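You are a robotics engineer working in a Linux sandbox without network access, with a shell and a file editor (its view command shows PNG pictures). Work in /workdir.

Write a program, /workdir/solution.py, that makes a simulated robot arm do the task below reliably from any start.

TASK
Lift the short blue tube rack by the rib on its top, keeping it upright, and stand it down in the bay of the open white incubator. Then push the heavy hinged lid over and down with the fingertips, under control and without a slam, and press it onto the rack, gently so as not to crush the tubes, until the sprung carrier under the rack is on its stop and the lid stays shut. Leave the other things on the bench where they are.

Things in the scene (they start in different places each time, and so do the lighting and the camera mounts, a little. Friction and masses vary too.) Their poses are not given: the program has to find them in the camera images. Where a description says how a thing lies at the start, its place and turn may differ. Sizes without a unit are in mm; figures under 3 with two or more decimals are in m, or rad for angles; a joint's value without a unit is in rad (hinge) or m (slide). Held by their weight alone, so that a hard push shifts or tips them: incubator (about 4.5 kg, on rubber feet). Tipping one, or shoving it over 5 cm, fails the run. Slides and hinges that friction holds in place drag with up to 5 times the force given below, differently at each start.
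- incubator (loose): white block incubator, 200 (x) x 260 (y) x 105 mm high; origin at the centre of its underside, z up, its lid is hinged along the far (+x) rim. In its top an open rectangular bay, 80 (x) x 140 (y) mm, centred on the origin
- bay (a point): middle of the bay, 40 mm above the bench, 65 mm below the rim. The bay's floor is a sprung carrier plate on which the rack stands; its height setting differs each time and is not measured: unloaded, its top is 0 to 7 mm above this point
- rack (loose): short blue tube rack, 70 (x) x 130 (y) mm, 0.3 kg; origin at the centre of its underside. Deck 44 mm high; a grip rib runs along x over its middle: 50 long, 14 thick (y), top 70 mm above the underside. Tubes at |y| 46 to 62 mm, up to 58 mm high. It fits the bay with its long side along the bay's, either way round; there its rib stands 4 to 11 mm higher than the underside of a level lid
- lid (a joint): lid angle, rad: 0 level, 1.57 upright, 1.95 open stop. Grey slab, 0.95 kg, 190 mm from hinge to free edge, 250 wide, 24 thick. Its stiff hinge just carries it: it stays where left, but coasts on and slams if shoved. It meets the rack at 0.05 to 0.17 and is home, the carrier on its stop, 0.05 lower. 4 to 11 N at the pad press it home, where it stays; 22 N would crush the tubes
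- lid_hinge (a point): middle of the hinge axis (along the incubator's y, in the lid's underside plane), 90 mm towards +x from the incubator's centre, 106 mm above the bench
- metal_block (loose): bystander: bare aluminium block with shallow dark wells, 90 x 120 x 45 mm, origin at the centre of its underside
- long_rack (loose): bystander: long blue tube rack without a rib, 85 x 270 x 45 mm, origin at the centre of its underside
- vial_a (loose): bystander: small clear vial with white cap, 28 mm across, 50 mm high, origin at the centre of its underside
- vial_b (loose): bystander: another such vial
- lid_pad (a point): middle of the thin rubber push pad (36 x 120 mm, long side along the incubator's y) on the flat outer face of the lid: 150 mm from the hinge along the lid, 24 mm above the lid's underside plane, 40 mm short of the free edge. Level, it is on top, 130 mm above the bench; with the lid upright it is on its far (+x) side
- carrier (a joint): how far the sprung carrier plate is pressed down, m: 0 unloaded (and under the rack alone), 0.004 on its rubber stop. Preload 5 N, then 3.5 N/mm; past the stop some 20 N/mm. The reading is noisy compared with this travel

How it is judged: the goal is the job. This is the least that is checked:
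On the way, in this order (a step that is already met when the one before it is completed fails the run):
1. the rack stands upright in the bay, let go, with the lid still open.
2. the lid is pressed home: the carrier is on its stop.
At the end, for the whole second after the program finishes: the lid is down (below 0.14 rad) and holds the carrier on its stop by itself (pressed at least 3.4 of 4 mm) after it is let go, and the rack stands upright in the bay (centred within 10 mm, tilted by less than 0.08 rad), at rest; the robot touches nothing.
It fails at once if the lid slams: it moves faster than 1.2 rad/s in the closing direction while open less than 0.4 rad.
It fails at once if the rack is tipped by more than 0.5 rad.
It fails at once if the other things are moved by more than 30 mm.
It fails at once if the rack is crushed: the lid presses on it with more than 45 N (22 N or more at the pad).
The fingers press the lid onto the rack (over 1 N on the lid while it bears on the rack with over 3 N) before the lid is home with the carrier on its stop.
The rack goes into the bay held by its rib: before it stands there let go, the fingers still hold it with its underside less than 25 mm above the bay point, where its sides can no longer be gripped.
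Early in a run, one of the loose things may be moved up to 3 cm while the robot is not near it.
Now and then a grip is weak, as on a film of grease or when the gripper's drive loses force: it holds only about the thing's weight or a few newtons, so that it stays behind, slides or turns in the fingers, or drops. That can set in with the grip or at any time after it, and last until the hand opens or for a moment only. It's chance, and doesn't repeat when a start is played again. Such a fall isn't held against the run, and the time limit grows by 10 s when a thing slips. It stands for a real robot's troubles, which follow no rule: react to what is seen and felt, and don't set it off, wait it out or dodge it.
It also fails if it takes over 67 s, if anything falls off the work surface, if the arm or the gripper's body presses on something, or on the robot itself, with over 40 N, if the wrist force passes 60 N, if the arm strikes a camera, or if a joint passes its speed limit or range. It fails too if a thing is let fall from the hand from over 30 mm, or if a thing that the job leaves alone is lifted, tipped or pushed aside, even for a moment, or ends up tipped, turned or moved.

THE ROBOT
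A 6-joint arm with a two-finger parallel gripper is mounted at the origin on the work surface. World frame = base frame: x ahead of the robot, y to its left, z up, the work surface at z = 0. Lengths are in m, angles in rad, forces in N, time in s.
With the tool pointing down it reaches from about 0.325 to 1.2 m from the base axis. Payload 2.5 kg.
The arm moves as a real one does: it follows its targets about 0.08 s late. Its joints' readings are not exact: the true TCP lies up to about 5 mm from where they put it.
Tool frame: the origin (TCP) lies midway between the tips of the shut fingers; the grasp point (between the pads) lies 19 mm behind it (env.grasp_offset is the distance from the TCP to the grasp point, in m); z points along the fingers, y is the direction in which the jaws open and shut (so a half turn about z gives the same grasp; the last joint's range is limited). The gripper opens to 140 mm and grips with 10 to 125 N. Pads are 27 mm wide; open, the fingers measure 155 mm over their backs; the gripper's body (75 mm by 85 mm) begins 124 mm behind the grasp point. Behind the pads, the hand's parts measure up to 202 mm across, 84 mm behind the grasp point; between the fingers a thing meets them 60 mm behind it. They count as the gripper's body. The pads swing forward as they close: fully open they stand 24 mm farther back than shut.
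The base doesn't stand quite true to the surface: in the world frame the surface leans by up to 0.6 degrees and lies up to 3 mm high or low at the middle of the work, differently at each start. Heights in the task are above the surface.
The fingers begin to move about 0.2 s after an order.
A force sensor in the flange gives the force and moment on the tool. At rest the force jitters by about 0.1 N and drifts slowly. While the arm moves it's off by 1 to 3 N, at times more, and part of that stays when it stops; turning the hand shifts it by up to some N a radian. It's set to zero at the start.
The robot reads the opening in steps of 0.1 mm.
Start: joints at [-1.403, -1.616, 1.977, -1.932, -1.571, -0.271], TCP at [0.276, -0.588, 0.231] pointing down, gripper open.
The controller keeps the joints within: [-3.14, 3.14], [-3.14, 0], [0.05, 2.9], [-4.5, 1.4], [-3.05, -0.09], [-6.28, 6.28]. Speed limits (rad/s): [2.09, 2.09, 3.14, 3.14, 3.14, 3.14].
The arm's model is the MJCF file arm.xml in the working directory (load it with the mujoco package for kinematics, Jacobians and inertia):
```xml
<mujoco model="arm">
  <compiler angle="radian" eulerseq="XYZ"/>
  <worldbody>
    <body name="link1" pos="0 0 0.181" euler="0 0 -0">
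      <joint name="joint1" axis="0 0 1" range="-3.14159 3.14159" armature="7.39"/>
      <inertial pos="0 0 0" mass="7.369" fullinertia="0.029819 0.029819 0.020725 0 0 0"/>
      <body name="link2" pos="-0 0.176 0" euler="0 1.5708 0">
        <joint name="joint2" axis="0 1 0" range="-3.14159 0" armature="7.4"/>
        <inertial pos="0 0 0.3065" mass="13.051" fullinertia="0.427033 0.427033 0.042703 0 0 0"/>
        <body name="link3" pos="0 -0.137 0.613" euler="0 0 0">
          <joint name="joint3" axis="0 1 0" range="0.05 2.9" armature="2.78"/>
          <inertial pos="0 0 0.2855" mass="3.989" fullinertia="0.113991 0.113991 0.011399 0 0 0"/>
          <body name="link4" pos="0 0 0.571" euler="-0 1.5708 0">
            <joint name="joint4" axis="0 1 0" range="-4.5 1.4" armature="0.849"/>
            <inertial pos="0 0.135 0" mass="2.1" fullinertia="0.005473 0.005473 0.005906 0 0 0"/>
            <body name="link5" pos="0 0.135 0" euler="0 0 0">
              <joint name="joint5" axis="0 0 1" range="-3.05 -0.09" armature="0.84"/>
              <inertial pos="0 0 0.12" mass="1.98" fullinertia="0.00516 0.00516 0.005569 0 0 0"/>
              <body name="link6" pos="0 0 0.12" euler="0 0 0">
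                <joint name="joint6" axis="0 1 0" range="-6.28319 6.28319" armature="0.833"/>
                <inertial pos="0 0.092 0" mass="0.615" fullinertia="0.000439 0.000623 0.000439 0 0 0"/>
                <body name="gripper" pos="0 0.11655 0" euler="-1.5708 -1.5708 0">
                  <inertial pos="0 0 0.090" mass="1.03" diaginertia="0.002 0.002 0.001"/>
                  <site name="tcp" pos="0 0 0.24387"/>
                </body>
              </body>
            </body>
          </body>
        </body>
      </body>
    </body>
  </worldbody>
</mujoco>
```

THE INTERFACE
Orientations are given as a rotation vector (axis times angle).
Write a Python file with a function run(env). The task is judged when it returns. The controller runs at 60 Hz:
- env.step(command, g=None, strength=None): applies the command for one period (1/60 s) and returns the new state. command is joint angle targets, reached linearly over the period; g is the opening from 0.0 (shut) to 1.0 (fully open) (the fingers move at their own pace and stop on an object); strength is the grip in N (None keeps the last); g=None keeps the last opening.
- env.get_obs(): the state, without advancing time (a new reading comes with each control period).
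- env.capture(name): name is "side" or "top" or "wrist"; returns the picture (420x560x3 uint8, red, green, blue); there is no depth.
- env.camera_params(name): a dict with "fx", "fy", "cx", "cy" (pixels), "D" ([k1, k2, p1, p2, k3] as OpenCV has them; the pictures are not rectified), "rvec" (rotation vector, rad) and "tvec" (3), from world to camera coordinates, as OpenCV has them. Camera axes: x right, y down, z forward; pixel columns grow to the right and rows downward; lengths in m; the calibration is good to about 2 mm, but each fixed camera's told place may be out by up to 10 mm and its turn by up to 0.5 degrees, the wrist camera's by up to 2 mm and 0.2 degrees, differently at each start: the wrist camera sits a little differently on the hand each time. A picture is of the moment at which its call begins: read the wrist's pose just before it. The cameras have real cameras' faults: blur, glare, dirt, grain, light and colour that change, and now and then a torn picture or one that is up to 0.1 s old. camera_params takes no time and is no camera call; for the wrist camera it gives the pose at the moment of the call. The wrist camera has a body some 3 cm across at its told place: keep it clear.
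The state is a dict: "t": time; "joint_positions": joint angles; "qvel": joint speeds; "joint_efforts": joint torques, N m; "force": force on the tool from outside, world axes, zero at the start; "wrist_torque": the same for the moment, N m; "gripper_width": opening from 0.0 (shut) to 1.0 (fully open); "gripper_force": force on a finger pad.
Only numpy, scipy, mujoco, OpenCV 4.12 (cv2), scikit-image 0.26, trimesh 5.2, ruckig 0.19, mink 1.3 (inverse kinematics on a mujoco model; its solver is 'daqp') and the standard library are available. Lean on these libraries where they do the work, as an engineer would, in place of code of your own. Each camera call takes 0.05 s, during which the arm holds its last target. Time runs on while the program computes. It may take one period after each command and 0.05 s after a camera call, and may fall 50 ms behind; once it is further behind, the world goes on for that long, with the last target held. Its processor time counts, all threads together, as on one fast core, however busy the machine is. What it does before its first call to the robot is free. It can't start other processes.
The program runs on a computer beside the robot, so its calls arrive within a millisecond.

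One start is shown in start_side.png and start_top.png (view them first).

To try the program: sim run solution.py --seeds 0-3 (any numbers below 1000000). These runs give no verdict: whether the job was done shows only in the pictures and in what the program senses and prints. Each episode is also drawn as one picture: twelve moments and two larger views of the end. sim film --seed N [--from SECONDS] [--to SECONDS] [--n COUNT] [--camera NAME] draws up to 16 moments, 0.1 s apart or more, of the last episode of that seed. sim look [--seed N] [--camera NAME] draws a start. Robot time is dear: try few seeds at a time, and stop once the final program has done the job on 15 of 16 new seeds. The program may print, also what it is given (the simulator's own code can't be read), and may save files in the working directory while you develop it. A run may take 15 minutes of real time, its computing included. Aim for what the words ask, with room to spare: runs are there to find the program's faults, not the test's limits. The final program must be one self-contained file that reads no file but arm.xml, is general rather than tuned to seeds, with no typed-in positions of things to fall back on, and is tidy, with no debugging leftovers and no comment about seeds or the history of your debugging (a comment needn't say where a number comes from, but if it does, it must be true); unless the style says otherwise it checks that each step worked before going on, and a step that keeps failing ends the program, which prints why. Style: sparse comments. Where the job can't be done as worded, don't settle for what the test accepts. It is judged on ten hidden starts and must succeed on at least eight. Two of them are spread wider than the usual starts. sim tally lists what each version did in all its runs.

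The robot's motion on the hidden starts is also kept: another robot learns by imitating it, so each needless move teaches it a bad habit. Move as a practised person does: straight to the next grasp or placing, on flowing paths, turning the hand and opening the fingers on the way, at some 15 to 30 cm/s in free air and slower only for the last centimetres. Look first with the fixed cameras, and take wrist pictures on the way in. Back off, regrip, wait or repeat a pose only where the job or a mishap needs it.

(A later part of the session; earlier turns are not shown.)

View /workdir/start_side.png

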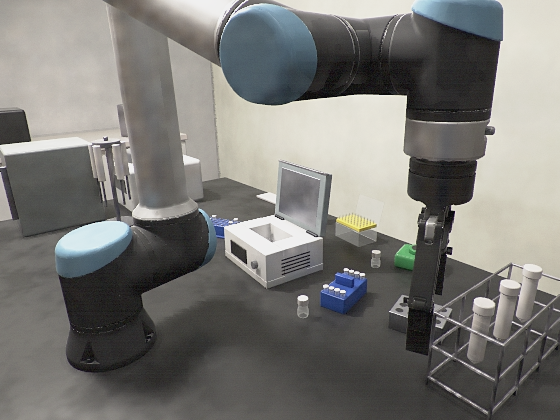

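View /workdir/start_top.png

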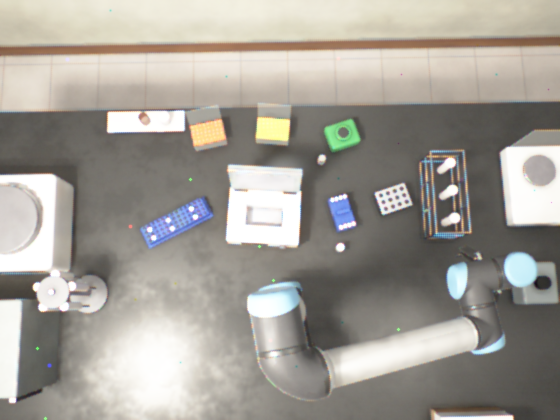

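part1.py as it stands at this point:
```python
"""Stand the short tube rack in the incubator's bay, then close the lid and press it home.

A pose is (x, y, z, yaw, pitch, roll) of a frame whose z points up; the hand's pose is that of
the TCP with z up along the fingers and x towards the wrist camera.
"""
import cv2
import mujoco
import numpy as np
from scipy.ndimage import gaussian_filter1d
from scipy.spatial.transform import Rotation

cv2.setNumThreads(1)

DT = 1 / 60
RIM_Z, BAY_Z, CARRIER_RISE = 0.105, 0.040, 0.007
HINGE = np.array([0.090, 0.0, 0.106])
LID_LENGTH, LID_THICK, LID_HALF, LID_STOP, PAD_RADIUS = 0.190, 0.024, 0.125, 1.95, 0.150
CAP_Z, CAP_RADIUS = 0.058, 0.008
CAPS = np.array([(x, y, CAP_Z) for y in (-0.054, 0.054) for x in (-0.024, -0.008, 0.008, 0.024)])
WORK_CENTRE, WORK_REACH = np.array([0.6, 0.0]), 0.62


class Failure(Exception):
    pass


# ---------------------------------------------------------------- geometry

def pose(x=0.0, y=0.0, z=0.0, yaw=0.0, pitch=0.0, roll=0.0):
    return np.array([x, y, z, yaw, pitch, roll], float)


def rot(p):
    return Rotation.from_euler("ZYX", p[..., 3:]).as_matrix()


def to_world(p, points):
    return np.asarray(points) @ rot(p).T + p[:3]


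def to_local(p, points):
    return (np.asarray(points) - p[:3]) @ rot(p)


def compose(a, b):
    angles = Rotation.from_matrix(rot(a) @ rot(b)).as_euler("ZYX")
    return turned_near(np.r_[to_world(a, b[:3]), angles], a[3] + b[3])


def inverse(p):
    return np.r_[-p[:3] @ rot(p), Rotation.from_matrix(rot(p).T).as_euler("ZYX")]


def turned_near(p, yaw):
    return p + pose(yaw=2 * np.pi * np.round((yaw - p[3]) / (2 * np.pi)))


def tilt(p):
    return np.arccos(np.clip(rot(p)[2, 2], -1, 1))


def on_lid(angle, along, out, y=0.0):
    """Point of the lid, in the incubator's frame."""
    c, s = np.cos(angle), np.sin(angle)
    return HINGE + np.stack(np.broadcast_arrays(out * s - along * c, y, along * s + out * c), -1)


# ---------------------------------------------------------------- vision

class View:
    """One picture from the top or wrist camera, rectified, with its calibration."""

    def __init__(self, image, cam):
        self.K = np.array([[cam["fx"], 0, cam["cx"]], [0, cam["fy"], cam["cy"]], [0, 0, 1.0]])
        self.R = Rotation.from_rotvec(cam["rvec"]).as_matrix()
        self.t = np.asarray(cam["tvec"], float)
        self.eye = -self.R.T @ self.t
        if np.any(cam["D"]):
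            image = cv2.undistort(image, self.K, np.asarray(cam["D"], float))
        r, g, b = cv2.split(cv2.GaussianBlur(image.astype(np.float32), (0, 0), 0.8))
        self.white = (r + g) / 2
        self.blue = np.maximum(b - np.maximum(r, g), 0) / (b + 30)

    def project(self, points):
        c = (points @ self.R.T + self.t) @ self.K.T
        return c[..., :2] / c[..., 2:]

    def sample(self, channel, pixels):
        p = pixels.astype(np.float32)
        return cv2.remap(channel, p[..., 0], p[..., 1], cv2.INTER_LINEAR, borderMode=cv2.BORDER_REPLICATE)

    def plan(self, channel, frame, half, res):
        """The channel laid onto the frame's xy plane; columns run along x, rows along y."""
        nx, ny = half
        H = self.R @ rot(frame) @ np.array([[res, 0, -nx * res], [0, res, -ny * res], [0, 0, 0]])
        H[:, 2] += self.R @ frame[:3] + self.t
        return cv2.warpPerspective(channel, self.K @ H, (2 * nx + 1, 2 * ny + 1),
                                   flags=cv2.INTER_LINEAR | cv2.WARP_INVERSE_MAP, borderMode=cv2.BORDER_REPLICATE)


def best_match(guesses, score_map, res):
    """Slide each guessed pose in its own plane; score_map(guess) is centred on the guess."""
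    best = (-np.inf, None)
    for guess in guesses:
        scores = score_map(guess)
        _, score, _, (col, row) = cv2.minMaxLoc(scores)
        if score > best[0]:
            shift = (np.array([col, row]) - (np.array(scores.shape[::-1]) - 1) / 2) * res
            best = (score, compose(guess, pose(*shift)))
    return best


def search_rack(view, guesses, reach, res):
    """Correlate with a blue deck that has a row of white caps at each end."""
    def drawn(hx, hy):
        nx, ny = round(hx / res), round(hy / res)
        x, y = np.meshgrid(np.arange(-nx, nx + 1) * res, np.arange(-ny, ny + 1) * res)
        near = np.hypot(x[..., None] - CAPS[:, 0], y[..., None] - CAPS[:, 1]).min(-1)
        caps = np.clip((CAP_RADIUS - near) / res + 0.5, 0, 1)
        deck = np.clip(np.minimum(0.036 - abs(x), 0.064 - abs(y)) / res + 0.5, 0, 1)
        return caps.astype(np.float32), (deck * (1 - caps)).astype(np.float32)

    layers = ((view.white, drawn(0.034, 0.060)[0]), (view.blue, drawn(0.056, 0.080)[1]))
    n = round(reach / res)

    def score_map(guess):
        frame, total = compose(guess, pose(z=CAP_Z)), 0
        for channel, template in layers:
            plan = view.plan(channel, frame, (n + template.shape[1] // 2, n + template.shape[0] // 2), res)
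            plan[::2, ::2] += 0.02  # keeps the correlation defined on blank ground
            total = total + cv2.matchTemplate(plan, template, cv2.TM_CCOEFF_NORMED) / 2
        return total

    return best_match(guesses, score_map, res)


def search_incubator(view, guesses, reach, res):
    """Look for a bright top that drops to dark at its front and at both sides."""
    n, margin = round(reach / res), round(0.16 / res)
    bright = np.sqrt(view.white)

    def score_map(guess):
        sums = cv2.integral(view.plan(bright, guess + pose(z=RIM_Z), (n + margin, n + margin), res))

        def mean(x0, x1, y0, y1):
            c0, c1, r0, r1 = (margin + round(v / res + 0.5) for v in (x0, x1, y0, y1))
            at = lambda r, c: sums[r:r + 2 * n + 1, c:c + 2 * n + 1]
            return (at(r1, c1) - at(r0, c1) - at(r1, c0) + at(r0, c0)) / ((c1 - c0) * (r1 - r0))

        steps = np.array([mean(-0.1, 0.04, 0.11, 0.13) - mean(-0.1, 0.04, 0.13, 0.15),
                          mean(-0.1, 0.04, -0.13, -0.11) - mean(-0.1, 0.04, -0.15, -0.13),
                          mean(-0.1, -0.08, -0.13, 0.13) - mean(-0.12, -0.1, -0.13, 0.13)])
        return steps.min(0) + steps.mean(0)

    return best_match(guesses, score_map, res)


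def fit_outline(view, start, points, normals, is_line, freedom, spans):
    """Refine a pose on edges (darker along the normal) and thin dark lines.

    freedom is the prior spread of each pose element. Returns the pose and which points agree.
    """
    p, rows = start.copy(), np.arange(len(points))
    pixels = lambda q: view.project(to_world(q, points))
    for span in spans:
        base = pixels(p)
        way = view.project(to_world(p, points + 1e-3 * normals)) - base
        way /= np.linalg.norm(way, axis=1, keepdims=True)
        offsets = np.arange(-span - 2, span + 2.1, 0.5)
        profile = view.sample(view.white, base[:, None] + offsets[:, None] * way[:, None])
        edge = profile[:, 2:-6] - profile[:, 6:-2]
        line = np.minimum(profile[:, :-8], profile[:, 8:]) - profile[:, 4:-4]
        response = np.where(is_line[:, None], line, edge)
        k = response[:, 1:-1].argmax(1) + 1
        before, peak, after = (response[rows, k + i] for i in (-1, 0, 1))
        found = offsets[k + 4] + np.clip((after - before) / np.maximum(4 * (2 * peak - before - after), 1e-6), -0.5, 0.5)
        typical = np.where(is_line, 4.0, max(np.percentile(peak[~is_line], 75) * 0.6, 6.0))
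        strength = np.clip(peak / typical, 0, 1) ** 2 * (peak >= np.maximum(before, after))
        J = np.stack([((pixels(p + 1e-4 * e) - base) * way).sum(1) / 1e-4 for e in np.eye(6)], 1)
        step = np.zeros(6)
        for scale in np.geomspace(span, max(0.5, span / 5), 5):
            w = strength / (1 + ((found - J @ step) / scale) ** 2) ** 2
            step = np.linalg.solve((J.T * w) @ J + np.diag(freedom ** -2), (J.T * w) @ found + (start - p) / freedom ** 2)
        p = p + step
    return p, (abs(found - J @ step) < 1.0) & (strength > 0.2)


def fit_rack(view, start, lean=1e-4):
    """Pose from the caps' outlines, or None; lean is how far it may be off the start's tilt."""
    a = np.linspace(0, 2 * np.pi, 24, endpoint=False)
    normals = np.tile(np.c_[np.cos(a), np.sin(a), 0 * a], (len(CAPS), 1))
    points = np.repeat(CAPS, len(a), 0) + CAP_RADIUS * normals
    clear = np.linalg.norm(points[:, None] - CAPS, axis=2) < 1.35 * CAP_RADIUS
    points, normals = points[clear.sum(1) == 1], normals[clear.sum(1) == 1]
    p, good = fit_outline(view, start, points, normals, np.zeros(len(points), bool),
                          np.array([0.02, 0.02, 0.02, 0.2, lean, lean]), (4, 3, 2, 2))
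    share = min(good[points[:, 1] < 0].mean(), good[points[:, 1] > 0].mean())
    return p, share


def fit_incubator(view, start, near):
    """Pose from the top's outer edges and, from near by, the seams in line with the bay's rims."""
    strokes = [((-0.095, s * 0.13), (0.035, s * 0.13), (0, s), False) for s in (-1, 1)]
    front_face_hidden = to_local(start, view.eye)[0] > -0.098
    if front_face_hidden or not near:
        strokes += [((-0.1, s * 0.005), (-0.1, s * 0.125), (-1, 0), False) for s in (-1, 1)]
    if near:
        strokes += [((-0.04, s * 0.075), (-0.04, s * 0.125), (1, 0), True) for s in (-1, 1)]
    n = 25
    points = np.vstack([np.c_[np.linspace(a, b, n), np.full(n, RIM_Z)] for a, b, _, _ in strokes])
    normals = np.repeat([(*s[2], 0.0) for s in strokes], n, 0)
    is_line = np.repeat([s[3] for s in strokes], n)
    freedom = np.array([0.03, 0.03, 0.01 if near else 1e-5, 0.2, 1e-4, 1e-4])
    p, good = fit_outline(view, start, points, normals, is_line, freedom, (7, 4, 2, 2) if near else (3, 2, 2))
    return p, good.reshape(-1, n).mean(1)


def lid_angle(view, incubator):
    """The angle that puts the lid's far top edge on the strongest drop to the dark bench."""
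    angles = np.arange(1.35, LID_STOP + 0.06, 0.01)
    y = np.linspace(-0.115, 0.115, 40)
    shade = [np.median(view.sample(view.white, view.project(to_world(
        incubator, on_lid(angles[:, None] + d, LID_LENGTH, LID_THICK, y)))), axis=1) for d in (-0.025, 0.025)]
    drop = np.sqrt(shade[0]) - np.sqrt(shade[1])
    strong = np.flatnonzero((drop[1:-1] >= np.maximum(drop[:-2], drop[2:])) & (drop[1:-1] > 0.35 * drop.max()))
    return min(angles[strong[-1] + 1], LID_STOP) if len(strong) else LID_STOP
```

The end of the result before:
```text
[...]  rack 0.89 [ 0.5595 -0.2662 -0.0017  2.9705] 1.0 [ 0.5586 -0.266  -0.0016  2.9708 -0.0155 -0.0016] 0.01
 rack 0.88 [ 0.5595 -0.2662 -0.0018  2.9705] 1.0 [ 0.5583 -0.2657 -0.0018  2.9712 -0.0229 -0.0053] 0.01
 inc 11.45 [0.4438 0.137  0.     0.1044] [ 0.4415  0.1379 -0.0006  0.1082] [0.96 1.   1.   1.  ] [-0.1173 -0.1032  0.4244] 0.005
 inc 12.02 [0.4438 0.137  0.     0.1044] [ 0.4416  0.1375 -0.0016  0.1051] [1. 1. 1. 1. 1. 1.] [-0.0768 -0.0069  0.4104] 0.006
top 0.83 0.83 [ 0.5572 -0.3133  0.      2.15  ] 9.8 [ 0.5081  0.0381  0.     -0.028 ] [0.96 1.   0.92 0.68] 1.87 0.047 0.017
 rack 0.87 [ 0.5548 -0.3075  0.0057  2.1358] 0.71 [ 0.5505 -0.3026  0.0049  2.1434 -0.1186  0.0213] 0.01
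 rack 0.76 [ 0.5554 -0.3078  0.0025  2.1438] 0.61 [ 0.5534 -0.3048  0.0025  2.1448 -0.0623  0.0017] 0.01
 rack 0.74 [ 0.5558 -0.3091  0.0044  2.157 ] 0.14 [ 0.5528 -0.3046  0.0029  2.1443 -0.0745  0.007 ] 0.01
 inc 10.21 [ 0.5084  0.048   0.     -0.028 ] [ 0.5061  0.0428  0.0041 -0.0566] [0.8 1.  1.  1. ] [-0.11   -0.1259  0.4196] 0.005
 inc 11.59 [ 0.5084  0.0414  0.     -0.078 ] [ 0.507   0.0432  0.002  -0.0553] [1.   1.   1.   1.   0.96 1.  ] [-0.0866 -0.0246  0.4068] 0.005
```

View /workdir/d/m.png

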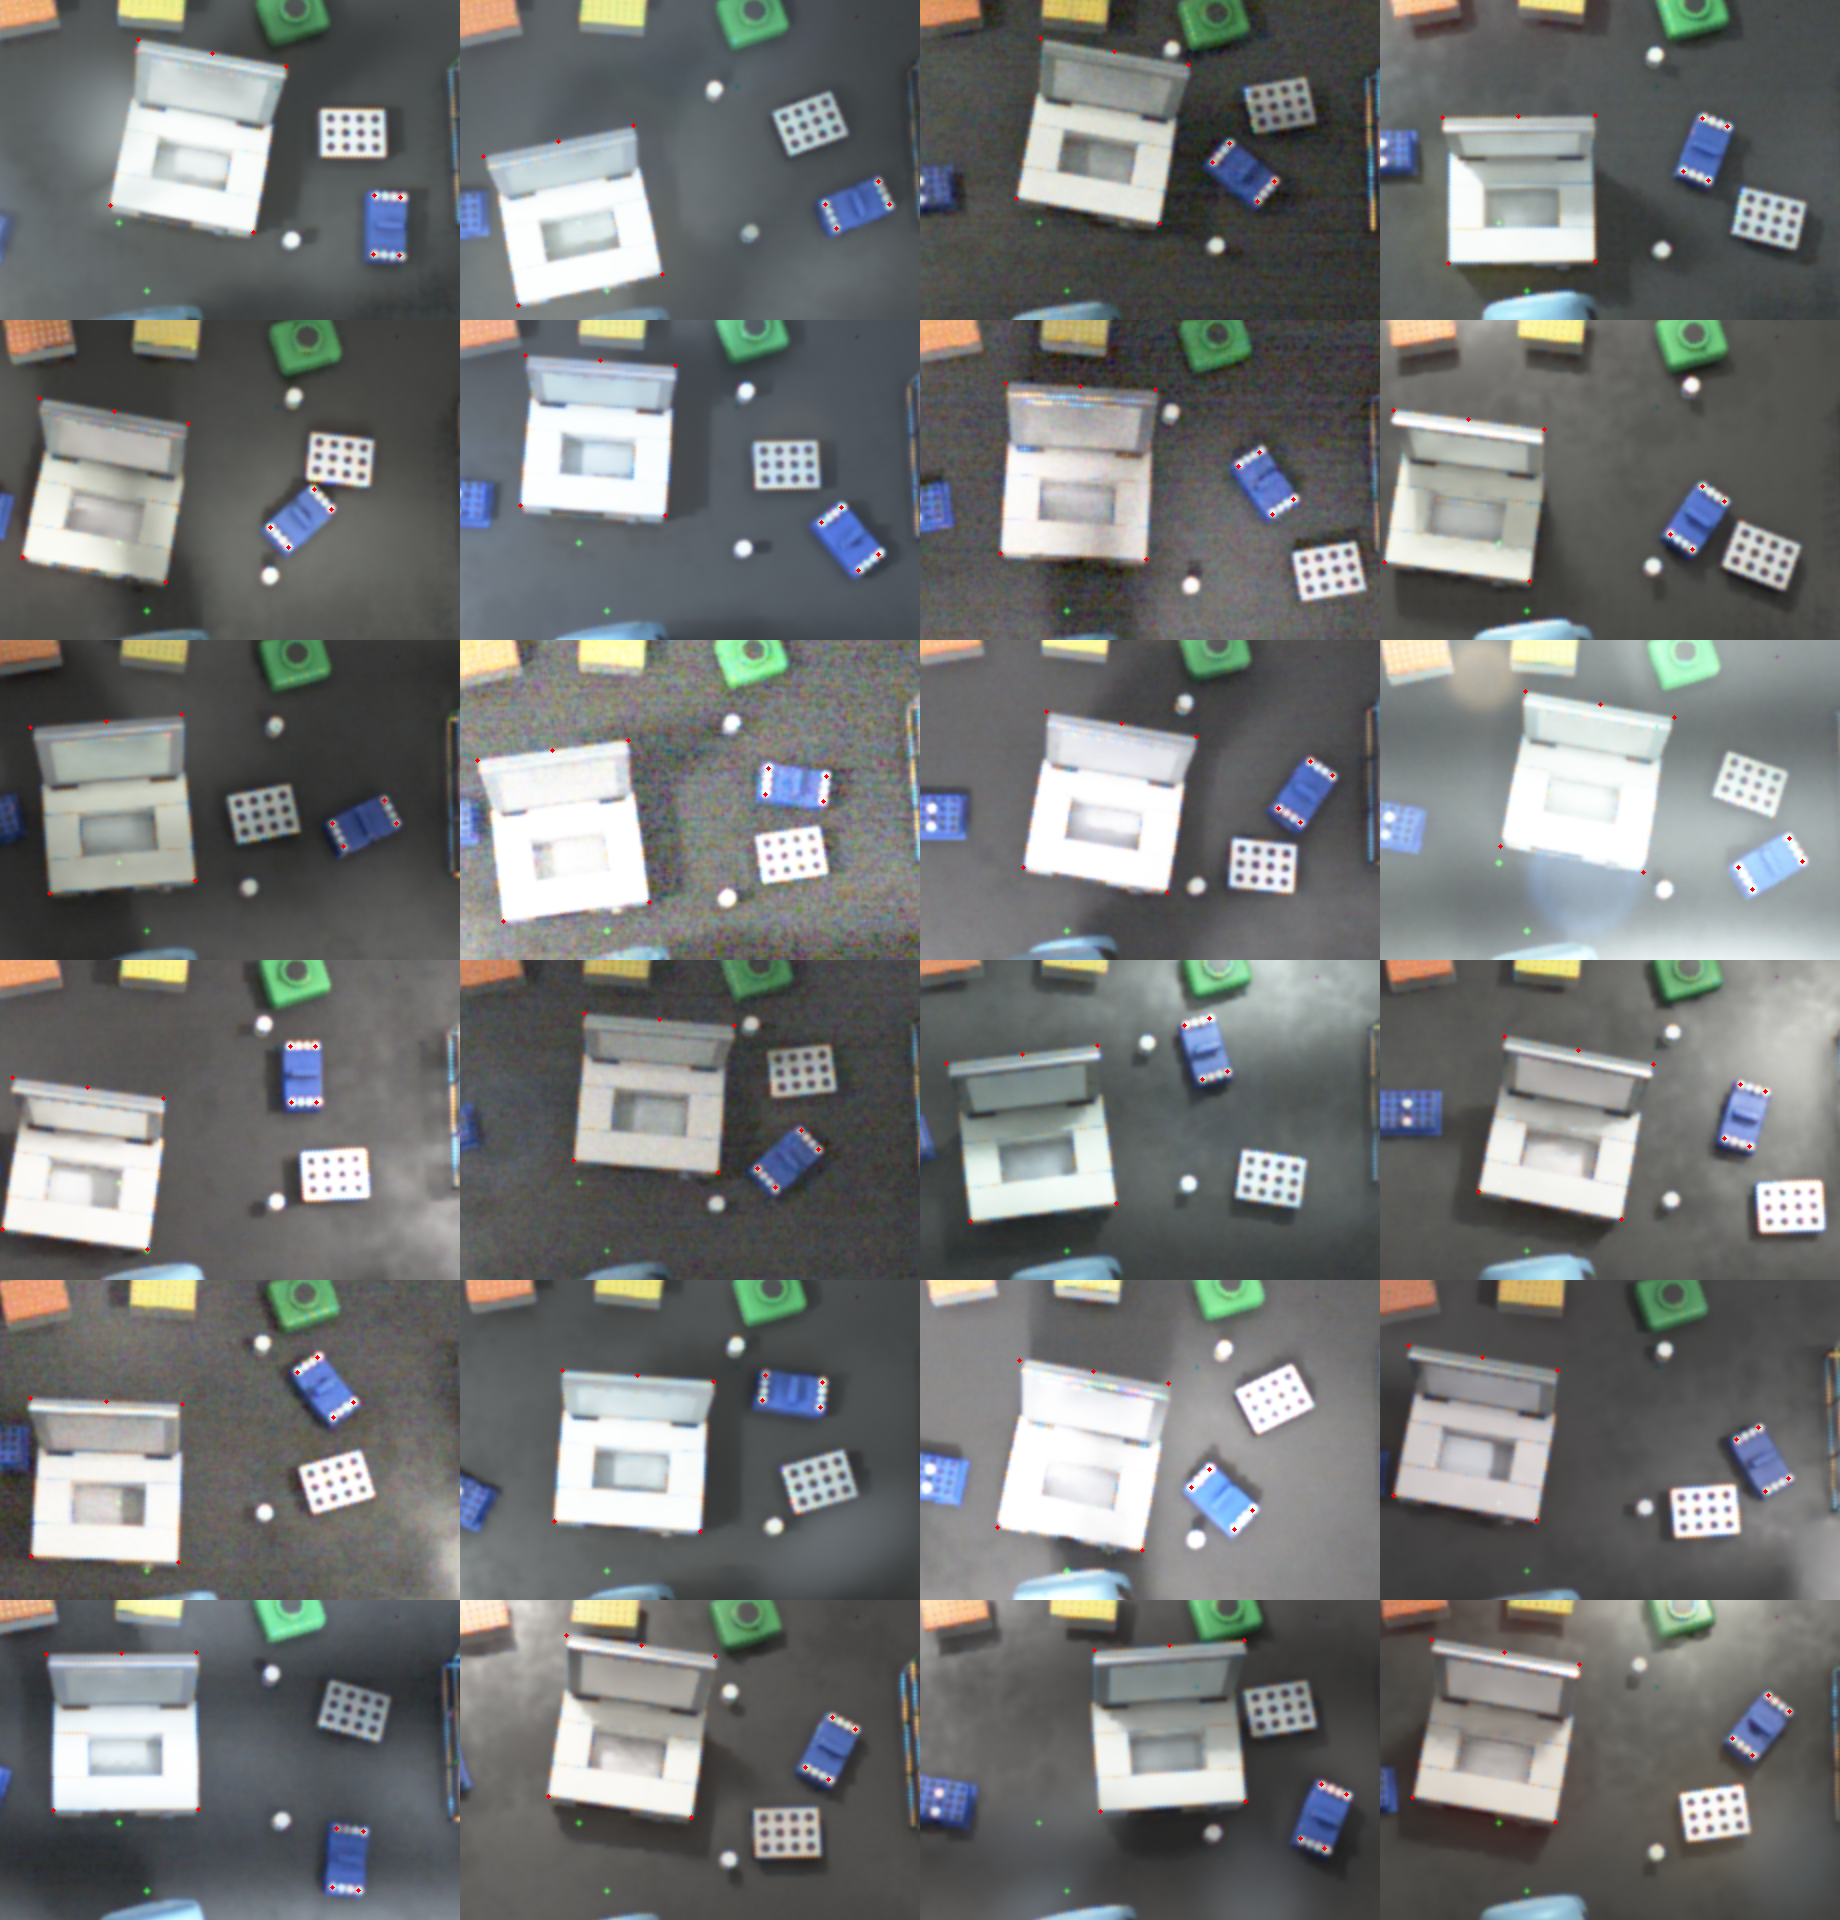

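```bash
cd /workdir; python - <<'E'
s=open('part1.py').read()
s=s.replace("""        J = np.stack([((pixels(p + 1e-4 * e) - base) * way).sum(1) / 1e-4 for e in np.eye(6)], 1)
        step = np.zeros(6)
""","""        J = np.stack([((pixels(p + 1e-4 * e) - base) * way).sum(1) / 1e-4 for e in np.eye(6)] + [~is_line], 1)
        step = np.r_[np.zeros(6), step[6]]
""")
s=s.replace("(start - p) / freedom ** 2)\n        p = p + step","np.r_[start - p, 0] / freedom ** 2)\n        p = p + step[:6]")
s=s.replace("p, rows = start.copy(), np.arange(len(points))","p, step, rows = start.copy(), np.zeros(7), np.arange(len(points))")
s=s.replace("freedom is the prior spread of each pose element. Returns the pose and which points agree.","freedom is the prior spread of each pose element and of the bloom of bright edges, in pixels.\n    Returns the pose and which points agree with it.")
s=s.replace("0.2, lean, lean])","0.2, lean, lean, 0.5])").replace("0.2, 1e-4, 1e-4])","0.2, 1e-4, 1e-4, 0.1])")
s=s.replace("import mujoco\n","import mink\nimport mujoco\n")
s=s.replace('''"""Pose from the caps' outlines, or None; lean is how far it may be off the start's tilt."""''','''"""Pose from the caps' outlines and the share of them that agrees; lean frees its tilt."""''')
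s=s.replace('''WORK_CENTRE, WORK_REACH = np.array([0.6, 0.0]), 0.62
''','''WORKSPACE, WORKSPACE_REACH = (0.6, 0.0), 0.62

JAW_SPAN, JAW_READY, GRIP_FORCE, TIP_HALF_WIDTH = 0.140, 0.040, 60.0, 0.0135
GRIP_Z, CARRY_Z = 0.049, 0.133
FAST, ACCELERATION, TURN_RADIUS = 0.28, 0.7, 0.18
KNOCK_FORCE, PRESS_FORCE, PRESS_LIMIT = 18.0, 11.0, 15.0
ATTEMPTS = 4
''')
open('part1.py','w').write(s)
E
sed -i 's/WORK_CENTRE/WORKSPACE/g;s/WORK_REACH/WORKSPACE_REACH/' t1.py; python t1.py | tail -24
cat > part2.py <<'E'


# ---------------------------------------------------------------- motion

def travel(steps):
    """Length of pose differences, with turns counted as arcs."""
    return np.maximum(np.linalg.norm(steps[..., :3], axis=-1), TURN_RADIUS * np.linalg.norm(steps[..., 3:], axis=-1))


def rounded(points, radii=()):
    """Dense path through the poses, with each corner cut by a parabola."""
    u, parts, last = np.linspace(0, 1, 60)[:, None], [], points[0]
    for i, radius in enumerate(radii, 1):
        corner, ahead = points[i], points[i + 1]
        room = 1.0 if i == len(radii) else 0.5
        a = corner + (last - corner) * min(1.0, radius / (travel(last - corner) + 1e-9))
        b = corner + (ahead - corner) * min(room, radius / (travel(ahead - corner) + 1e-9))
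        parts += [last + u * (a - last), (1 - u) ** 2 * a + 2 * u * (1 - u) * corner + u ** 2 * b]
        last = b
    return np.vstack(parts + [last + u * (points[-1] - last)])


def timed(path, speed):
    """Poses one period apart, from rest to rest, within the speed (one value, or one per pose)."""
    arc = np.r_[0, np.cumsum(travel(np.diff(path, axis=0)) + 1e-9)]
    s, ds = np.linspace(0, arc[-1], int(arc[-1] / 0.001) + 4, retstep=True)
    resample = lambda at: np.stack([np.interp(at, arc, column) for column in path.T], 1)
    bend = np.linalg.norm(np.diff(resample(s)[:, :3], 2, axis=0), axis=1) / ds ** 2
    v2 = np.interp(s, arc, np.broadcast_to(speed, arc.shape)) ** 2
    v2[1:-1] = np.minimum(v2[1:-1], 1.3 * ACCELERATION / (gaussian_filter1d(bend, 3) + 1e-6))
    v2[[0, -1]] = 0
    ramp = 2 * ACCELERATION * s
    v2 = np.minimum(np.minimum.accumulate(v2 - ramp) + ramp, np.minimum.accumulate((v2 + ramp)[::-1])[::-1] - ramp)
    v = np.sqrt(np.maximum(v2, 1e-12))
    t = np.r_[0, np.cumsum(2 * ds / (v[1:] + v[:-1]))]
    at = np.interp(np.arange(-3 * DT, t[-1] + 4 * DT, DT), t, s)
    at = gaussian_filter1d(at, 2.5, mode="nearest")
    return resample(np.r_[at, s[-1]])


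class Robot:
    FINGERS_DOWN = np.diag([1.0, -1.0, -1.0])

    def __init__(self, env):
        model = mujoco.MjModel.from_xml_path("arm.xml")
        self.command, self.sensed = mink.Configuration(model), mink.Configuration(model)
        self.task = mink.FrameTask("tcp", "site", position_cost=1.0, orientation_cost=0.5)
        self.limits = [mink.ConfigurationLimit(model)]
        self.max_step = 0.8 * DT * np.array([2.09, 2.09, 3.14, 3.14, 3.14, 3.14])
        self.env, self.obs = env, env.get_obs()
        self.command.update(self.obs["joint_positions"])
        self.target = np.zeros(6)
        self.target = self.hand
        self.force = np.array(self.obs["force"])
        self.jaws, self.pace = JAW_SPAN, 1.0

    @property
    def hand(self):
        self.sensed.update(self.obs["joint_positions"])
        tcp = self.sensed.get_transform_frame_to_world("tcp", "site")
        angles = Rotation.from_matrix(tcp.rotation().as_matrix() @ self.FINGERS_DOWN).as_euler("ZYX")
        return turned_near(np.r_[tcp.translation(), angles], self.target[3])

    @property
    def opening(self):
        return self.obs["gripper_width"] * JAW_SPAN

    def step(self, target=None):
        if target is not None:
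            self.target, start = target, self.command.q
            turn = mink.SO3.from_matrix(rot(target) @ self.FINGERS_DOWN)
            self.task.set_target(mink.SE3.from_rotation_and_translation(turn, target[:3]))
            for _ in range(2):
                velocity = mink.solve_ik(self.command, [self.task], DT, "daqp", damping=1e-6, limits=self.limits)
                self.command.integrate_inplace(velocity, DT)
            if np.any(abs(self.command.q - start) > self.max_step) or \
                    np.linalg.norm(self.task.compute_error(self.command)) > 0.01:
                raise Failure("the path leaves the arm's reach")
        self.obs = self.env.step(self.command.q, self.jaws / JAW_SPAN, GRIP_FORCE)
        self.force = self.force + 0.5 * (self.obs["force"] - self.force)

    def along(self, path, speed=FAST):
        """Follow a path, yielding the change of force after each period; self.pace slows it."""
        poses, zero, i, self.pace = timed(path, speed), self.force, 0.0, 1.0
        while i < len(poses) - 1:
            i = min(i + self.pace, len(poses) - 1)
            k = min(int(i), len(poses) - 2)
            self.step(poses[k] + (i - k) * (poses[k + 1] - poses[k]))
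            yield self.force - zero

    def move(self, path, speed=FAST):
        for force in self.along(path, speed):
            if np.linalg.norm(force) > KNOCK_FORCE:
                raise Failure("the hand met something in free air")

    def rise(self, height, speed=FAST):
        for _ in self.along(rounded([self.target, self.target + pose(z=height)]), speed):
            pass

    def wait(self, done, seconds):
        for _ in range(round(seconds / DT)):
            if done():
                return True
            self.step()
        return done()

    def look(self, camera):
        """A picture; for the wrist camera, once the hand has caught up with its target."""
        if camera == "wrist":
            self.wait(lambda: travel(self.hand - self.target) < 2e-4, 0.2)
        cam = self.env.camera_params(camera)
        return View(self.env.capture(camera), cam)


# ---------------------------------------------------------------- the job

class Job:
    # Spheres (x, y, z, radius) round the camera, the gripper and a held rack, in the hand's frame.
    HULL = np.array([(0.08, 0.017, 0.224, 0.026), (0, 0, 0.17, 0.056), (0, 0, 0.24, 0.056)]
                    + [(0, y, 0.1, 0.025) for y in (-0.05, 0.05)]
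                    + [(x, y, 0, 0.005) for x in (-0.03, 0.03) for y in (-0.06, 0, 0.06)])

    def __init__(self, robot):
        self.robot = robot
        self.rack = self.incubator = self.lid = None
        self.in_hand = pose(z=-GRIP_Z)

    def run(self):
        self.survey()
        for _ in range(ATTEMPTS):
            if self.pick() and self.carry() and self.insert():
                break
        else:
            raise Failure("the rack could not be brought into the bay")
        self.close_lid()

    # ---- seeing

    def survey(self):
        for _ in range(ATTEMPTS):
            view = self.robot.look("top")
            guesses = [pose(*WORKSPACE, yaw=a) for a in np.arange(-0.96, 1.0, 0.08)]
            if self.spot_incubator(view, guesses, 0.45) and self.spot_rack(view):
                return
        raise Failure("the top camera does not show the rack and the open incubator")

    def spot_rack(self, view):
        _, rack = search_rack(view, [pose(*WORKSPACE, yaw=a) for a in np.arange(0, np.pi, 0.2)], WORKSPACE_REACH, 0.006)
        score, rack = search_rack(view, [rack + pose(yaw=a) for a in np.linspace(-0.2, 0.2, 9)], 0.015, 0.003)
        if score > 0.55:
            self.rack = rack
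        return score > 0.55

    def spot_incubator(self, view, guesses, reach):
        score, found = search_incubator(view, guesses, reach, 0.0067)
        found, shares = fit_incubator(view, found, near=False)
        seen = score > 2.0 and shares.mean() > 0.55
        if seen:
            self.incubator, self.lid = found, lid_angle(view, found)
        return seen

    def measure_incubator(self, view):
        guesses = [self.incubator + pose(yaw=a) for a in np.linspace(-0.25, 0.25, 11)]
        found, shares = fit_incubator(view, search_incubator(view, guesses, 0.07, 0.0033)[1], near=True)
        seen = shares[:2].min() > 0.35 and np.sort(shares[2:])[-2:].mean() > 0.5
        if seen:
            self.incubator = found
        return seen

    @staticmethod
    def measure_rack(view, guesses, reach, lean):
        score, found = search_rack(view, guesses, reach, 0.002)
        found, share = fit_rack(view, found, lean)
        return found if score > 0.45 and share > 0.3 else None

    def measure_grip(self, view):
        """Update where the rack sits in the fingers; it may have slid or swung between them."""
        hand = self.robot.hand
        caps = compose(hand, compose(self.in_hand, pose(z=CAP_Z)))
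        guesses = [compose(caps, compose(pose(z=z, pitch=a), pose(z=-CAP_Z)))
                   for z in (0, -0.008, -0.016) for a in (0, -0.25, 0.25)]
        found = self.measure_rack(view, guesses, 0.025, 0.2)
        if found is not None and tilt(compose(inverse(hand), found)) < 0.08:
            found = fit_rack(view, np.r_[found[:4], hand[4:]])[0]
        if found is not None:
            self.in_hand = compose(inverse(hand), found)
        return found is not None

    # ---- planning

    def lid_gap(self, hands):
        """Least distance between the hand's hull and the open lid."""
        centres = np.einsum("nij,kj->nki", rot(hands), self.HULL[:, :3]) + hands[:, None, :3]
        lid = compose(self.incubator, pose(*on_lid(self.lid, LID_LENGTH / 2, LID_THICK / 2), pitch=self.lid))
        outside = np.maximum(abs(to_local(lid, centres)) - (LID_LENGTH / 2, LID_HALF, LID_THICK / 2), 0)
        return (np.linalg.norm(outside, axis=-1) - self.HULL[:, 3]).min()

    def route(self, leaving, arriving, radius):
        """Path from the leaving poses to the arriving ones, bowed round the lid if need be."""
        middle = (leaving[-1] + arriving[0]) / 2
        away = rot(self.incubator) @ (-1, 0.7 * np.sign(to_local(self.incubator, middle[:3])[1]), 0)
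        radii = [radius] * (len(leaving) - 1) + [0.3] + [radius] * (len(arriving) - 1)
        paths = [rounded([*leaving, middle + pose(*away * bow), *arriving], radii) for bow in np.linspace(0, 0.2, 6)]
        gaps = np.array([self.lid_gap(path[::4]) for path in paths])
        return paths[np.argmax(gaps >= min(0.045, gaps.max() - 0.003))]

    def over_bay(self, height):
        """Hand pose that holds the rack level over the bay, with the camera away from the lid."""
        rack = compose(self.incubator, pose(z=height, yaw=-np.pi))
        return compose(rack, inverse(self.in_hand))

    def grasp_pose(self):
        """Of the two ways round, the one with least turning that keeps the camera off the lid."""
        now, final = self.robot.target[3], self.incubator[3] - np.pi
        grasps = [turned_near(compose(self.rack, pose(z=GRIP_Z, yaw=a)), (now + final) / 2) for a in (0, np.pi)]
        cost = [abs(g[3] - now) + 1.2 * abs(g[3] - final) + 200 * max(0, 0.04 - self.lid_gap(g[None])) for g in grasps]
        return grasps[np.argmin(cost)]

    # ---- the rack

    def approach(self):
        """Go to where the fingers leave the rack in view, and measure it."""
        robot = self.robot
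        robot.jaws = JAW_READY
        grasp = self.grasp_pose()
        self.rack = compose(grasp, pose(z=-GRIP_Z))
        lookout = compose(np.r_[grasp[:4], 0, 0], pose(x=-0.015, z=0.11))
        if to_local(self.incubator, self.rack[:3])[2] > 0.025:
            lookout[:2] = grasp[:2]
        above = np.r_[lookout[:2], max(lookout[2], robot.target[2]), lookout[3:]]
        robot.move(self.route([robot.target], [above, lookout], 0.08))
        for _ in range(ATTEMPTS):
            guesses = [self.rack + pose(yaw=a) for a in np.linspace(-0.4, 0.4, 11)]
            on_bench = self.rack[2] < 0.02 and tilt(self.rack) < 0.1
            found = self.measure_rack(robot.look("wrist"), guesses, 0.08, 1e-4 if on_bench else 0.2)
            if found is not None:
                self.rack = found
                return
        raise Failure("the wrist camera does not show the rack")

    def pick(self):
        robot = self.robot
        if self.rack is None:
            self.find_dropped()
        self.approach()
        grasp = compose(self.rack, pose(z=GRIP_Z))
        path = rounded([robot.target, compose(grasp, pose(z=0.055)), grasp], [0.025])
        for force in robot.along(path, np.interp(path[:, 2] - grasp[2], (0.01, 0.04), (0.07, 0.2))):
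            if np.linalg.norm(force) > 10:
                print("the fingers met something on the way to the rib")
                robot.rise(0.05)
                return False
        robot.jaws, self.in_hand = 0.0, pose(z=-GRIP_Z)
        self.spot_incubator(robot.look("top"), [self.incubator + pose(yaw=a) for a in np.linspace(-0.24, 0.24, 7)], 0.05)
        gripped = robot.wait(lambda: robot.obs["gripper_force"] > 0.6 * GRIP_FORCE and robot.opening < 0.018, 1.0)
        if not gripped or not self.holding():
            print("no firm grip on the rib")
            self.release()
            robot.rise(0.05)
            return False
        return True

    def holding(self):
        return 0.009 < self.robot.opening < 0.019

    def release(self):
        self.robot.jaws = JAW_READY
        if not self.robot.wait(lambda: self.robot.opening > 0.026, 1.5):
            raise Failure("the fingers do not open")

    def carry(self):
        robot = self.robot
        hover = turned_near(self.over_bay(CARRY_Z), self.incubator[3] - np.pi)
        lifted = np.r_[robot.target[:2], hover[2], robot.target[3:]]
        corners = to_world(self.rack, [(x, y, 0) for x in (-0.035, 0.035) for y in (-0.065, 0.065)])
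        gap = (abs(to_local(self.incubator, corners)[:, :2]) - (0.115, 0.13)).max(1).min()
        path = self.route([robot.target, lifted], [hover], np.clip(0.025 + gap, 0.025, 0.07))
        for force in robot.along(path, np.interp(path[:, 2] - path[0, 2], (0.005, 0.03), (0.08, FAST))):
            if np.linalg.norm(force) > KNOCK_FORCE:
                raise Failure("the rack met something on the way to the bay")
            if robot.pace < 1 or not self.holding():
                robot.pace -= 0.07
                if robot.pace <= 0:
                    break
        return self.holding() or self.lost()

    def lost(self):
        print("the rack slipped from the fingers")
        self.rack = None
        return False

    def find_dropped(self):
        raise Failure("dropped")

    def insert(self):
        robot = self.robot
        for _ in range(ATTEMPTS):
            view = robot.look("wrist")
            if not self.holding():
                return self.lost()
            if not (self.measure_incubator(view) and self.measure_grip(view)):
                continue
            entry, floor = self.over_bay(RIM_Z + 0.008), self.over_bay(BAY_Z - 0.010)
            aligned = entry + pose(z=max(0.4 * (robot.target[2] - entry[2]), 0.004))
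            path = rounded([robot.target, aligned, floor], [aligned[2] - entry[2]])
            height = path[:, 2] - floor[2] + BAY_Z - 0.010
            speed = np.interp(height, (0.052, 0.064, 0.09, 0.099, 0.111, 0.12), (0.02, 0.1, 0.1, 0.045, 0.045, 0.12))
            for force in robot.along(path, speed):
                if force[2] > 5.5 or np.linalg.norm(force[:2]) > 12 or not self.holding():
                    break
            height = to_local(self.incubator, compose(robot.hand, self.in_hand)[:3])[2]
            if height < BAY_Z + CARRIER_RISE + 0.012:
                self.release()
                return self.seated()
            if not self.holding():
                return self.lost()
            print("the rack caught on the bay's rim")
            robot.rise(CARRY_Z - height, 0.1)
        raise Failure("the rack could not be lined up with the bay")

    def seated(self):
        expected = compose(self.incubator, pose(z=BAY_Z + CARRIER_RISE / 2, yaw=-np.pi))
        for _ in range(ATTEMPTS):
            found = self.measure_rack(self.robot.look("wrist"), [expected], 0.025, 0.2)
            if found is not None:
                off = to_local(expected, to_world(found, (0, 0, CAP_Z))) - (0, 0, CAP_Z)
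                if abs(off).max() < 0.010 and tilt(found) < 0.13:
                    return True
        print("the rack does not stand true in the bay")
        self.rack = None
        return False

    # ---- the lid

    def fingertip_at(self, point, lean):
        """Hand pose with the shut fingertips' leading edge at a point of the incubator's frame."""
        return compose(compose(self.incubator, pose(*point, yaw=-np.pi, pitch=-lean)), pose(x=-TIP_HALF_WIDTH))

    def fingertip_angle(self):
        x, _, z = to_local(self.incubator, to_world(self.robot.hand, (TIP_HALF_WIDTH, 0, 0))) - HINGE
        return np.arctan2(z, -x) - np.arctan2(LID_THICK, PAD_RADIUS)

    def lid_path(self):
        """Up from the bay, over the lid's free edge, onto its pad and round the hinge."""
        lid, start = self.lid, self.robot.target
        lean = lid - np.pi / 2 + 0.4
        angles = np.linspace(lid + 0.07, -0.07, 200)
        leans = lean * np.sin(np.pi / 2 * np.clip((angles - 0.55) / (lid - 0.55), 0, 1)) ** 2
        arc = np.array([self.fingertip_at(on_lid(a, PAD_RADIUS, LID_THICK), b) for a, b in zip(angles, leans)])
        reach = rounded([start, np.r_[start[:2], self.incubator[2] + 0.18, start[3:]],
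                         self.fingertip_at(on_lid(lid, LID_LENGTH + 0.033, -0.03), 0.3 * lean),
                         self.fingertip_at(on_lid(lid, LID_LENGTH + 0.033, LID_THICK + 0.035), 0.9 * lean),
                         self.fingertip_at(on_lid(lid + 0.07, PAD_RADIUS, LID_THICK + 0.022), lean), arc[0]],
                        [0.05, 0.04, 0.04, 0.022])
        sweep = np.interp(angles, (0.2, 0.3, 0.4, 0.65, lid - 0.2, lid - 0.05), (0.025, 0.04, 0.075, 0.15, 0.15, 0.06))
        return np.vstack([reach, arc]), np.r_[np.full(len(reach), FAST), sweep]

    def close_lid(self):
        robot = self.robot
        drag, trace = [], []
        for force in robot.along(*self.lid_path()):
            if robot.target[2] - self.incubator[2] > 0.135:
                robot.jaws = 0.0
            angle = self.fingertip_angle()
            if robot.jaws > 0 or robot.target[2] - self.incubator[2] < 0.15 and not drag:
                continue
            push = force @ rot(self.incubator) @ (np.sin(angle), 0, np.cos(angle))
            trace.append((angle, push))
E
echo
```

```text
top 0.86 0.88 [ 0.5573 -0.2506  0.      1.2   ] 9.7 [0.4339 0.0891 0.     0.033 ] [1. 1. 1. 1.] 1.63 0.049 0.017
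 rack 0.88 [ 0.5548 -0.2409 -0.004   1.2079] 1.0 [ 0.5548 -0.2389 -0.0042  1.2095 -0.0307  0.0136] 0.01
 rack 0.77 [ 0.555  -0.241  -0.0044  1.2089] 0.61 [ 0.5549 -0.2394 -0.0043  1.2104 -0.0257  0.0133] 0.01
 rack 0.77 [ 0.5551 -0.241  -0.0045  1.2087] 0.61 [ 0.555  -0.2393 -0.0043  1.2104 -0.0259  0.0126] 0.01
 inc 16.57 [ 0.4307  0.0957  0.     -0.017 ] [ 0.4317  0.0983 -0.0022  0.0292] [0.72 0.6  1.   1.  ] [-0.1249 -0.1218  0.4259] 0.005
 inc 17.54 [0.4337 0.0957 0.     0.033 ] [ 0.4316  0.098  -0.0038  0.0286] [1. 1. 1. 1. 1. 1.] [-0.0919 -0.0225  0.4126] 0.005
top 0.85 0.87 [ 0.4511 -0.3724  0.      0.35  ] 7.8 [0.3995 0.1406 0.     0.1918] [1. 1. 1. 1.] 1.69 0.046 0.017
 rack 0.91 [ 0.4581 -0.3946 -0.0014  0.3614] 1.0 [ 0.458  -0.3935 -0.0012  0.3644 -0.0052  0.0203] 0.01
 rack 0.85 [ 0.4585 -0.3947 -0.0019  0.3609] 0.83 [ 0.4579 -0.395  -0.002   0.361   0.0114 -0.0006] 0.01
 rack 0.85 [ 0.4585 -0.3948 -0.0018  0.3609] 0.83 [ 0.4582 -0.3948 -0.0019  0.3617  0.0052  0.0022] 0.01
 inc 12.55 [0.4065 0.1149 0.     0.1418] [ 0.4078  0.1179 -0.0002  0.1772] [0.72 1.   0.76 1.  ] [-0.143  -0.0856  0.424 ] 0.005
 inc 13.99 [0.4071 0.1185 0.     0.1918] [ 0.4077  0.1173 -0.0008  0.1749] [1. 1. 1. 1. 1. 1.] [-0.0957  0.0079  0.4095] 0.006
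top 0.85 0.82 [ 0.584  -0.2826  0.      2.95  ] 7.1 [0.4532 0.1433 0.     0.1026] [0.04 1.   0.88 1.  ] 1.81 0.042 0.017
 rack 0.91 [ 0.5586 -0.266  -0.0013  2.9706] 1.0 [ 0.558  -0.2657 -0.0013  2.9711 -0.0128 -0.0034] 0.01
 rack 0.89 [ 0.5594 -0.2662 -0.0015  2.9704] 1.0 [ 0.5588 -0.2661 -0.0015  2.9703 -0.0116  0.0004] 0.01
 rack 0.88 [ 0.5594 -0.2662 -0.0014  2.9703] 1.0 [ 0.5587 -0.2661 -0.0014  2.9704 -0.0129  0.0004] 0.01
 inc 11.18 [0.4437 0.139  0.     0.1026] [ 0.4415  0.1379 -0.0007  0.1082] [0.96 1.   1.   1.  ] [-0.1173 -0.1032  0.4244] 0.006
 inc 11.77 [0.4437 0.139  0.     0.1026] [ 0.4416  0.1375 -0.0015  0.1051] [1. 1. 1. 1. 1. 1.] [-0.0767 -0.0069  0.4103] 0.006
top 0.83 0.83 [ 0.5572 -0.3133  0.      2.15  ] 9.8 [ 0.5084  0.038   0.     -0.0312] [1.   1.   0.92 0.64] 1.86 0.044 0.017
 rack 0.87 [ 0.5547 -0.3069  0.0012  2.1409] 1.0 [ 0.5508 -0.3062  0.0013  2.148  -0.0474  0.0565] 0.01
 rack 0.76 [ 0.5552 -0.3073  0.0008  2.1424] 0.62 [ 0.5519 -0.3063  0.0011  2.1491 -0.0434  0.0447] 0.01
 rack 0.74 [ 0.5552 -0.3075  0.0014  2.1425] 0.24 [ 0.5518 -0.3065  0.0012  2.1485 -0.0421  0.047 ] 0.01
 inc 10.28 [0.5082 0.0512 0.     0.0188] [ 0.5061  0.0428  0.0041 -0.0565] [0.8 1.  1.  1. ] [-0.11   -0.1259  0.4197] 0.005
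 inc 11.54 [ 0.5087  0.0413  0.     -0.0812] [ 0.507   0.0432  0.002  -0.0552] [1.   1.   1.   1.   0.96 1.  ] [-0.0865 -0.0246  0.4067] 0.006
```

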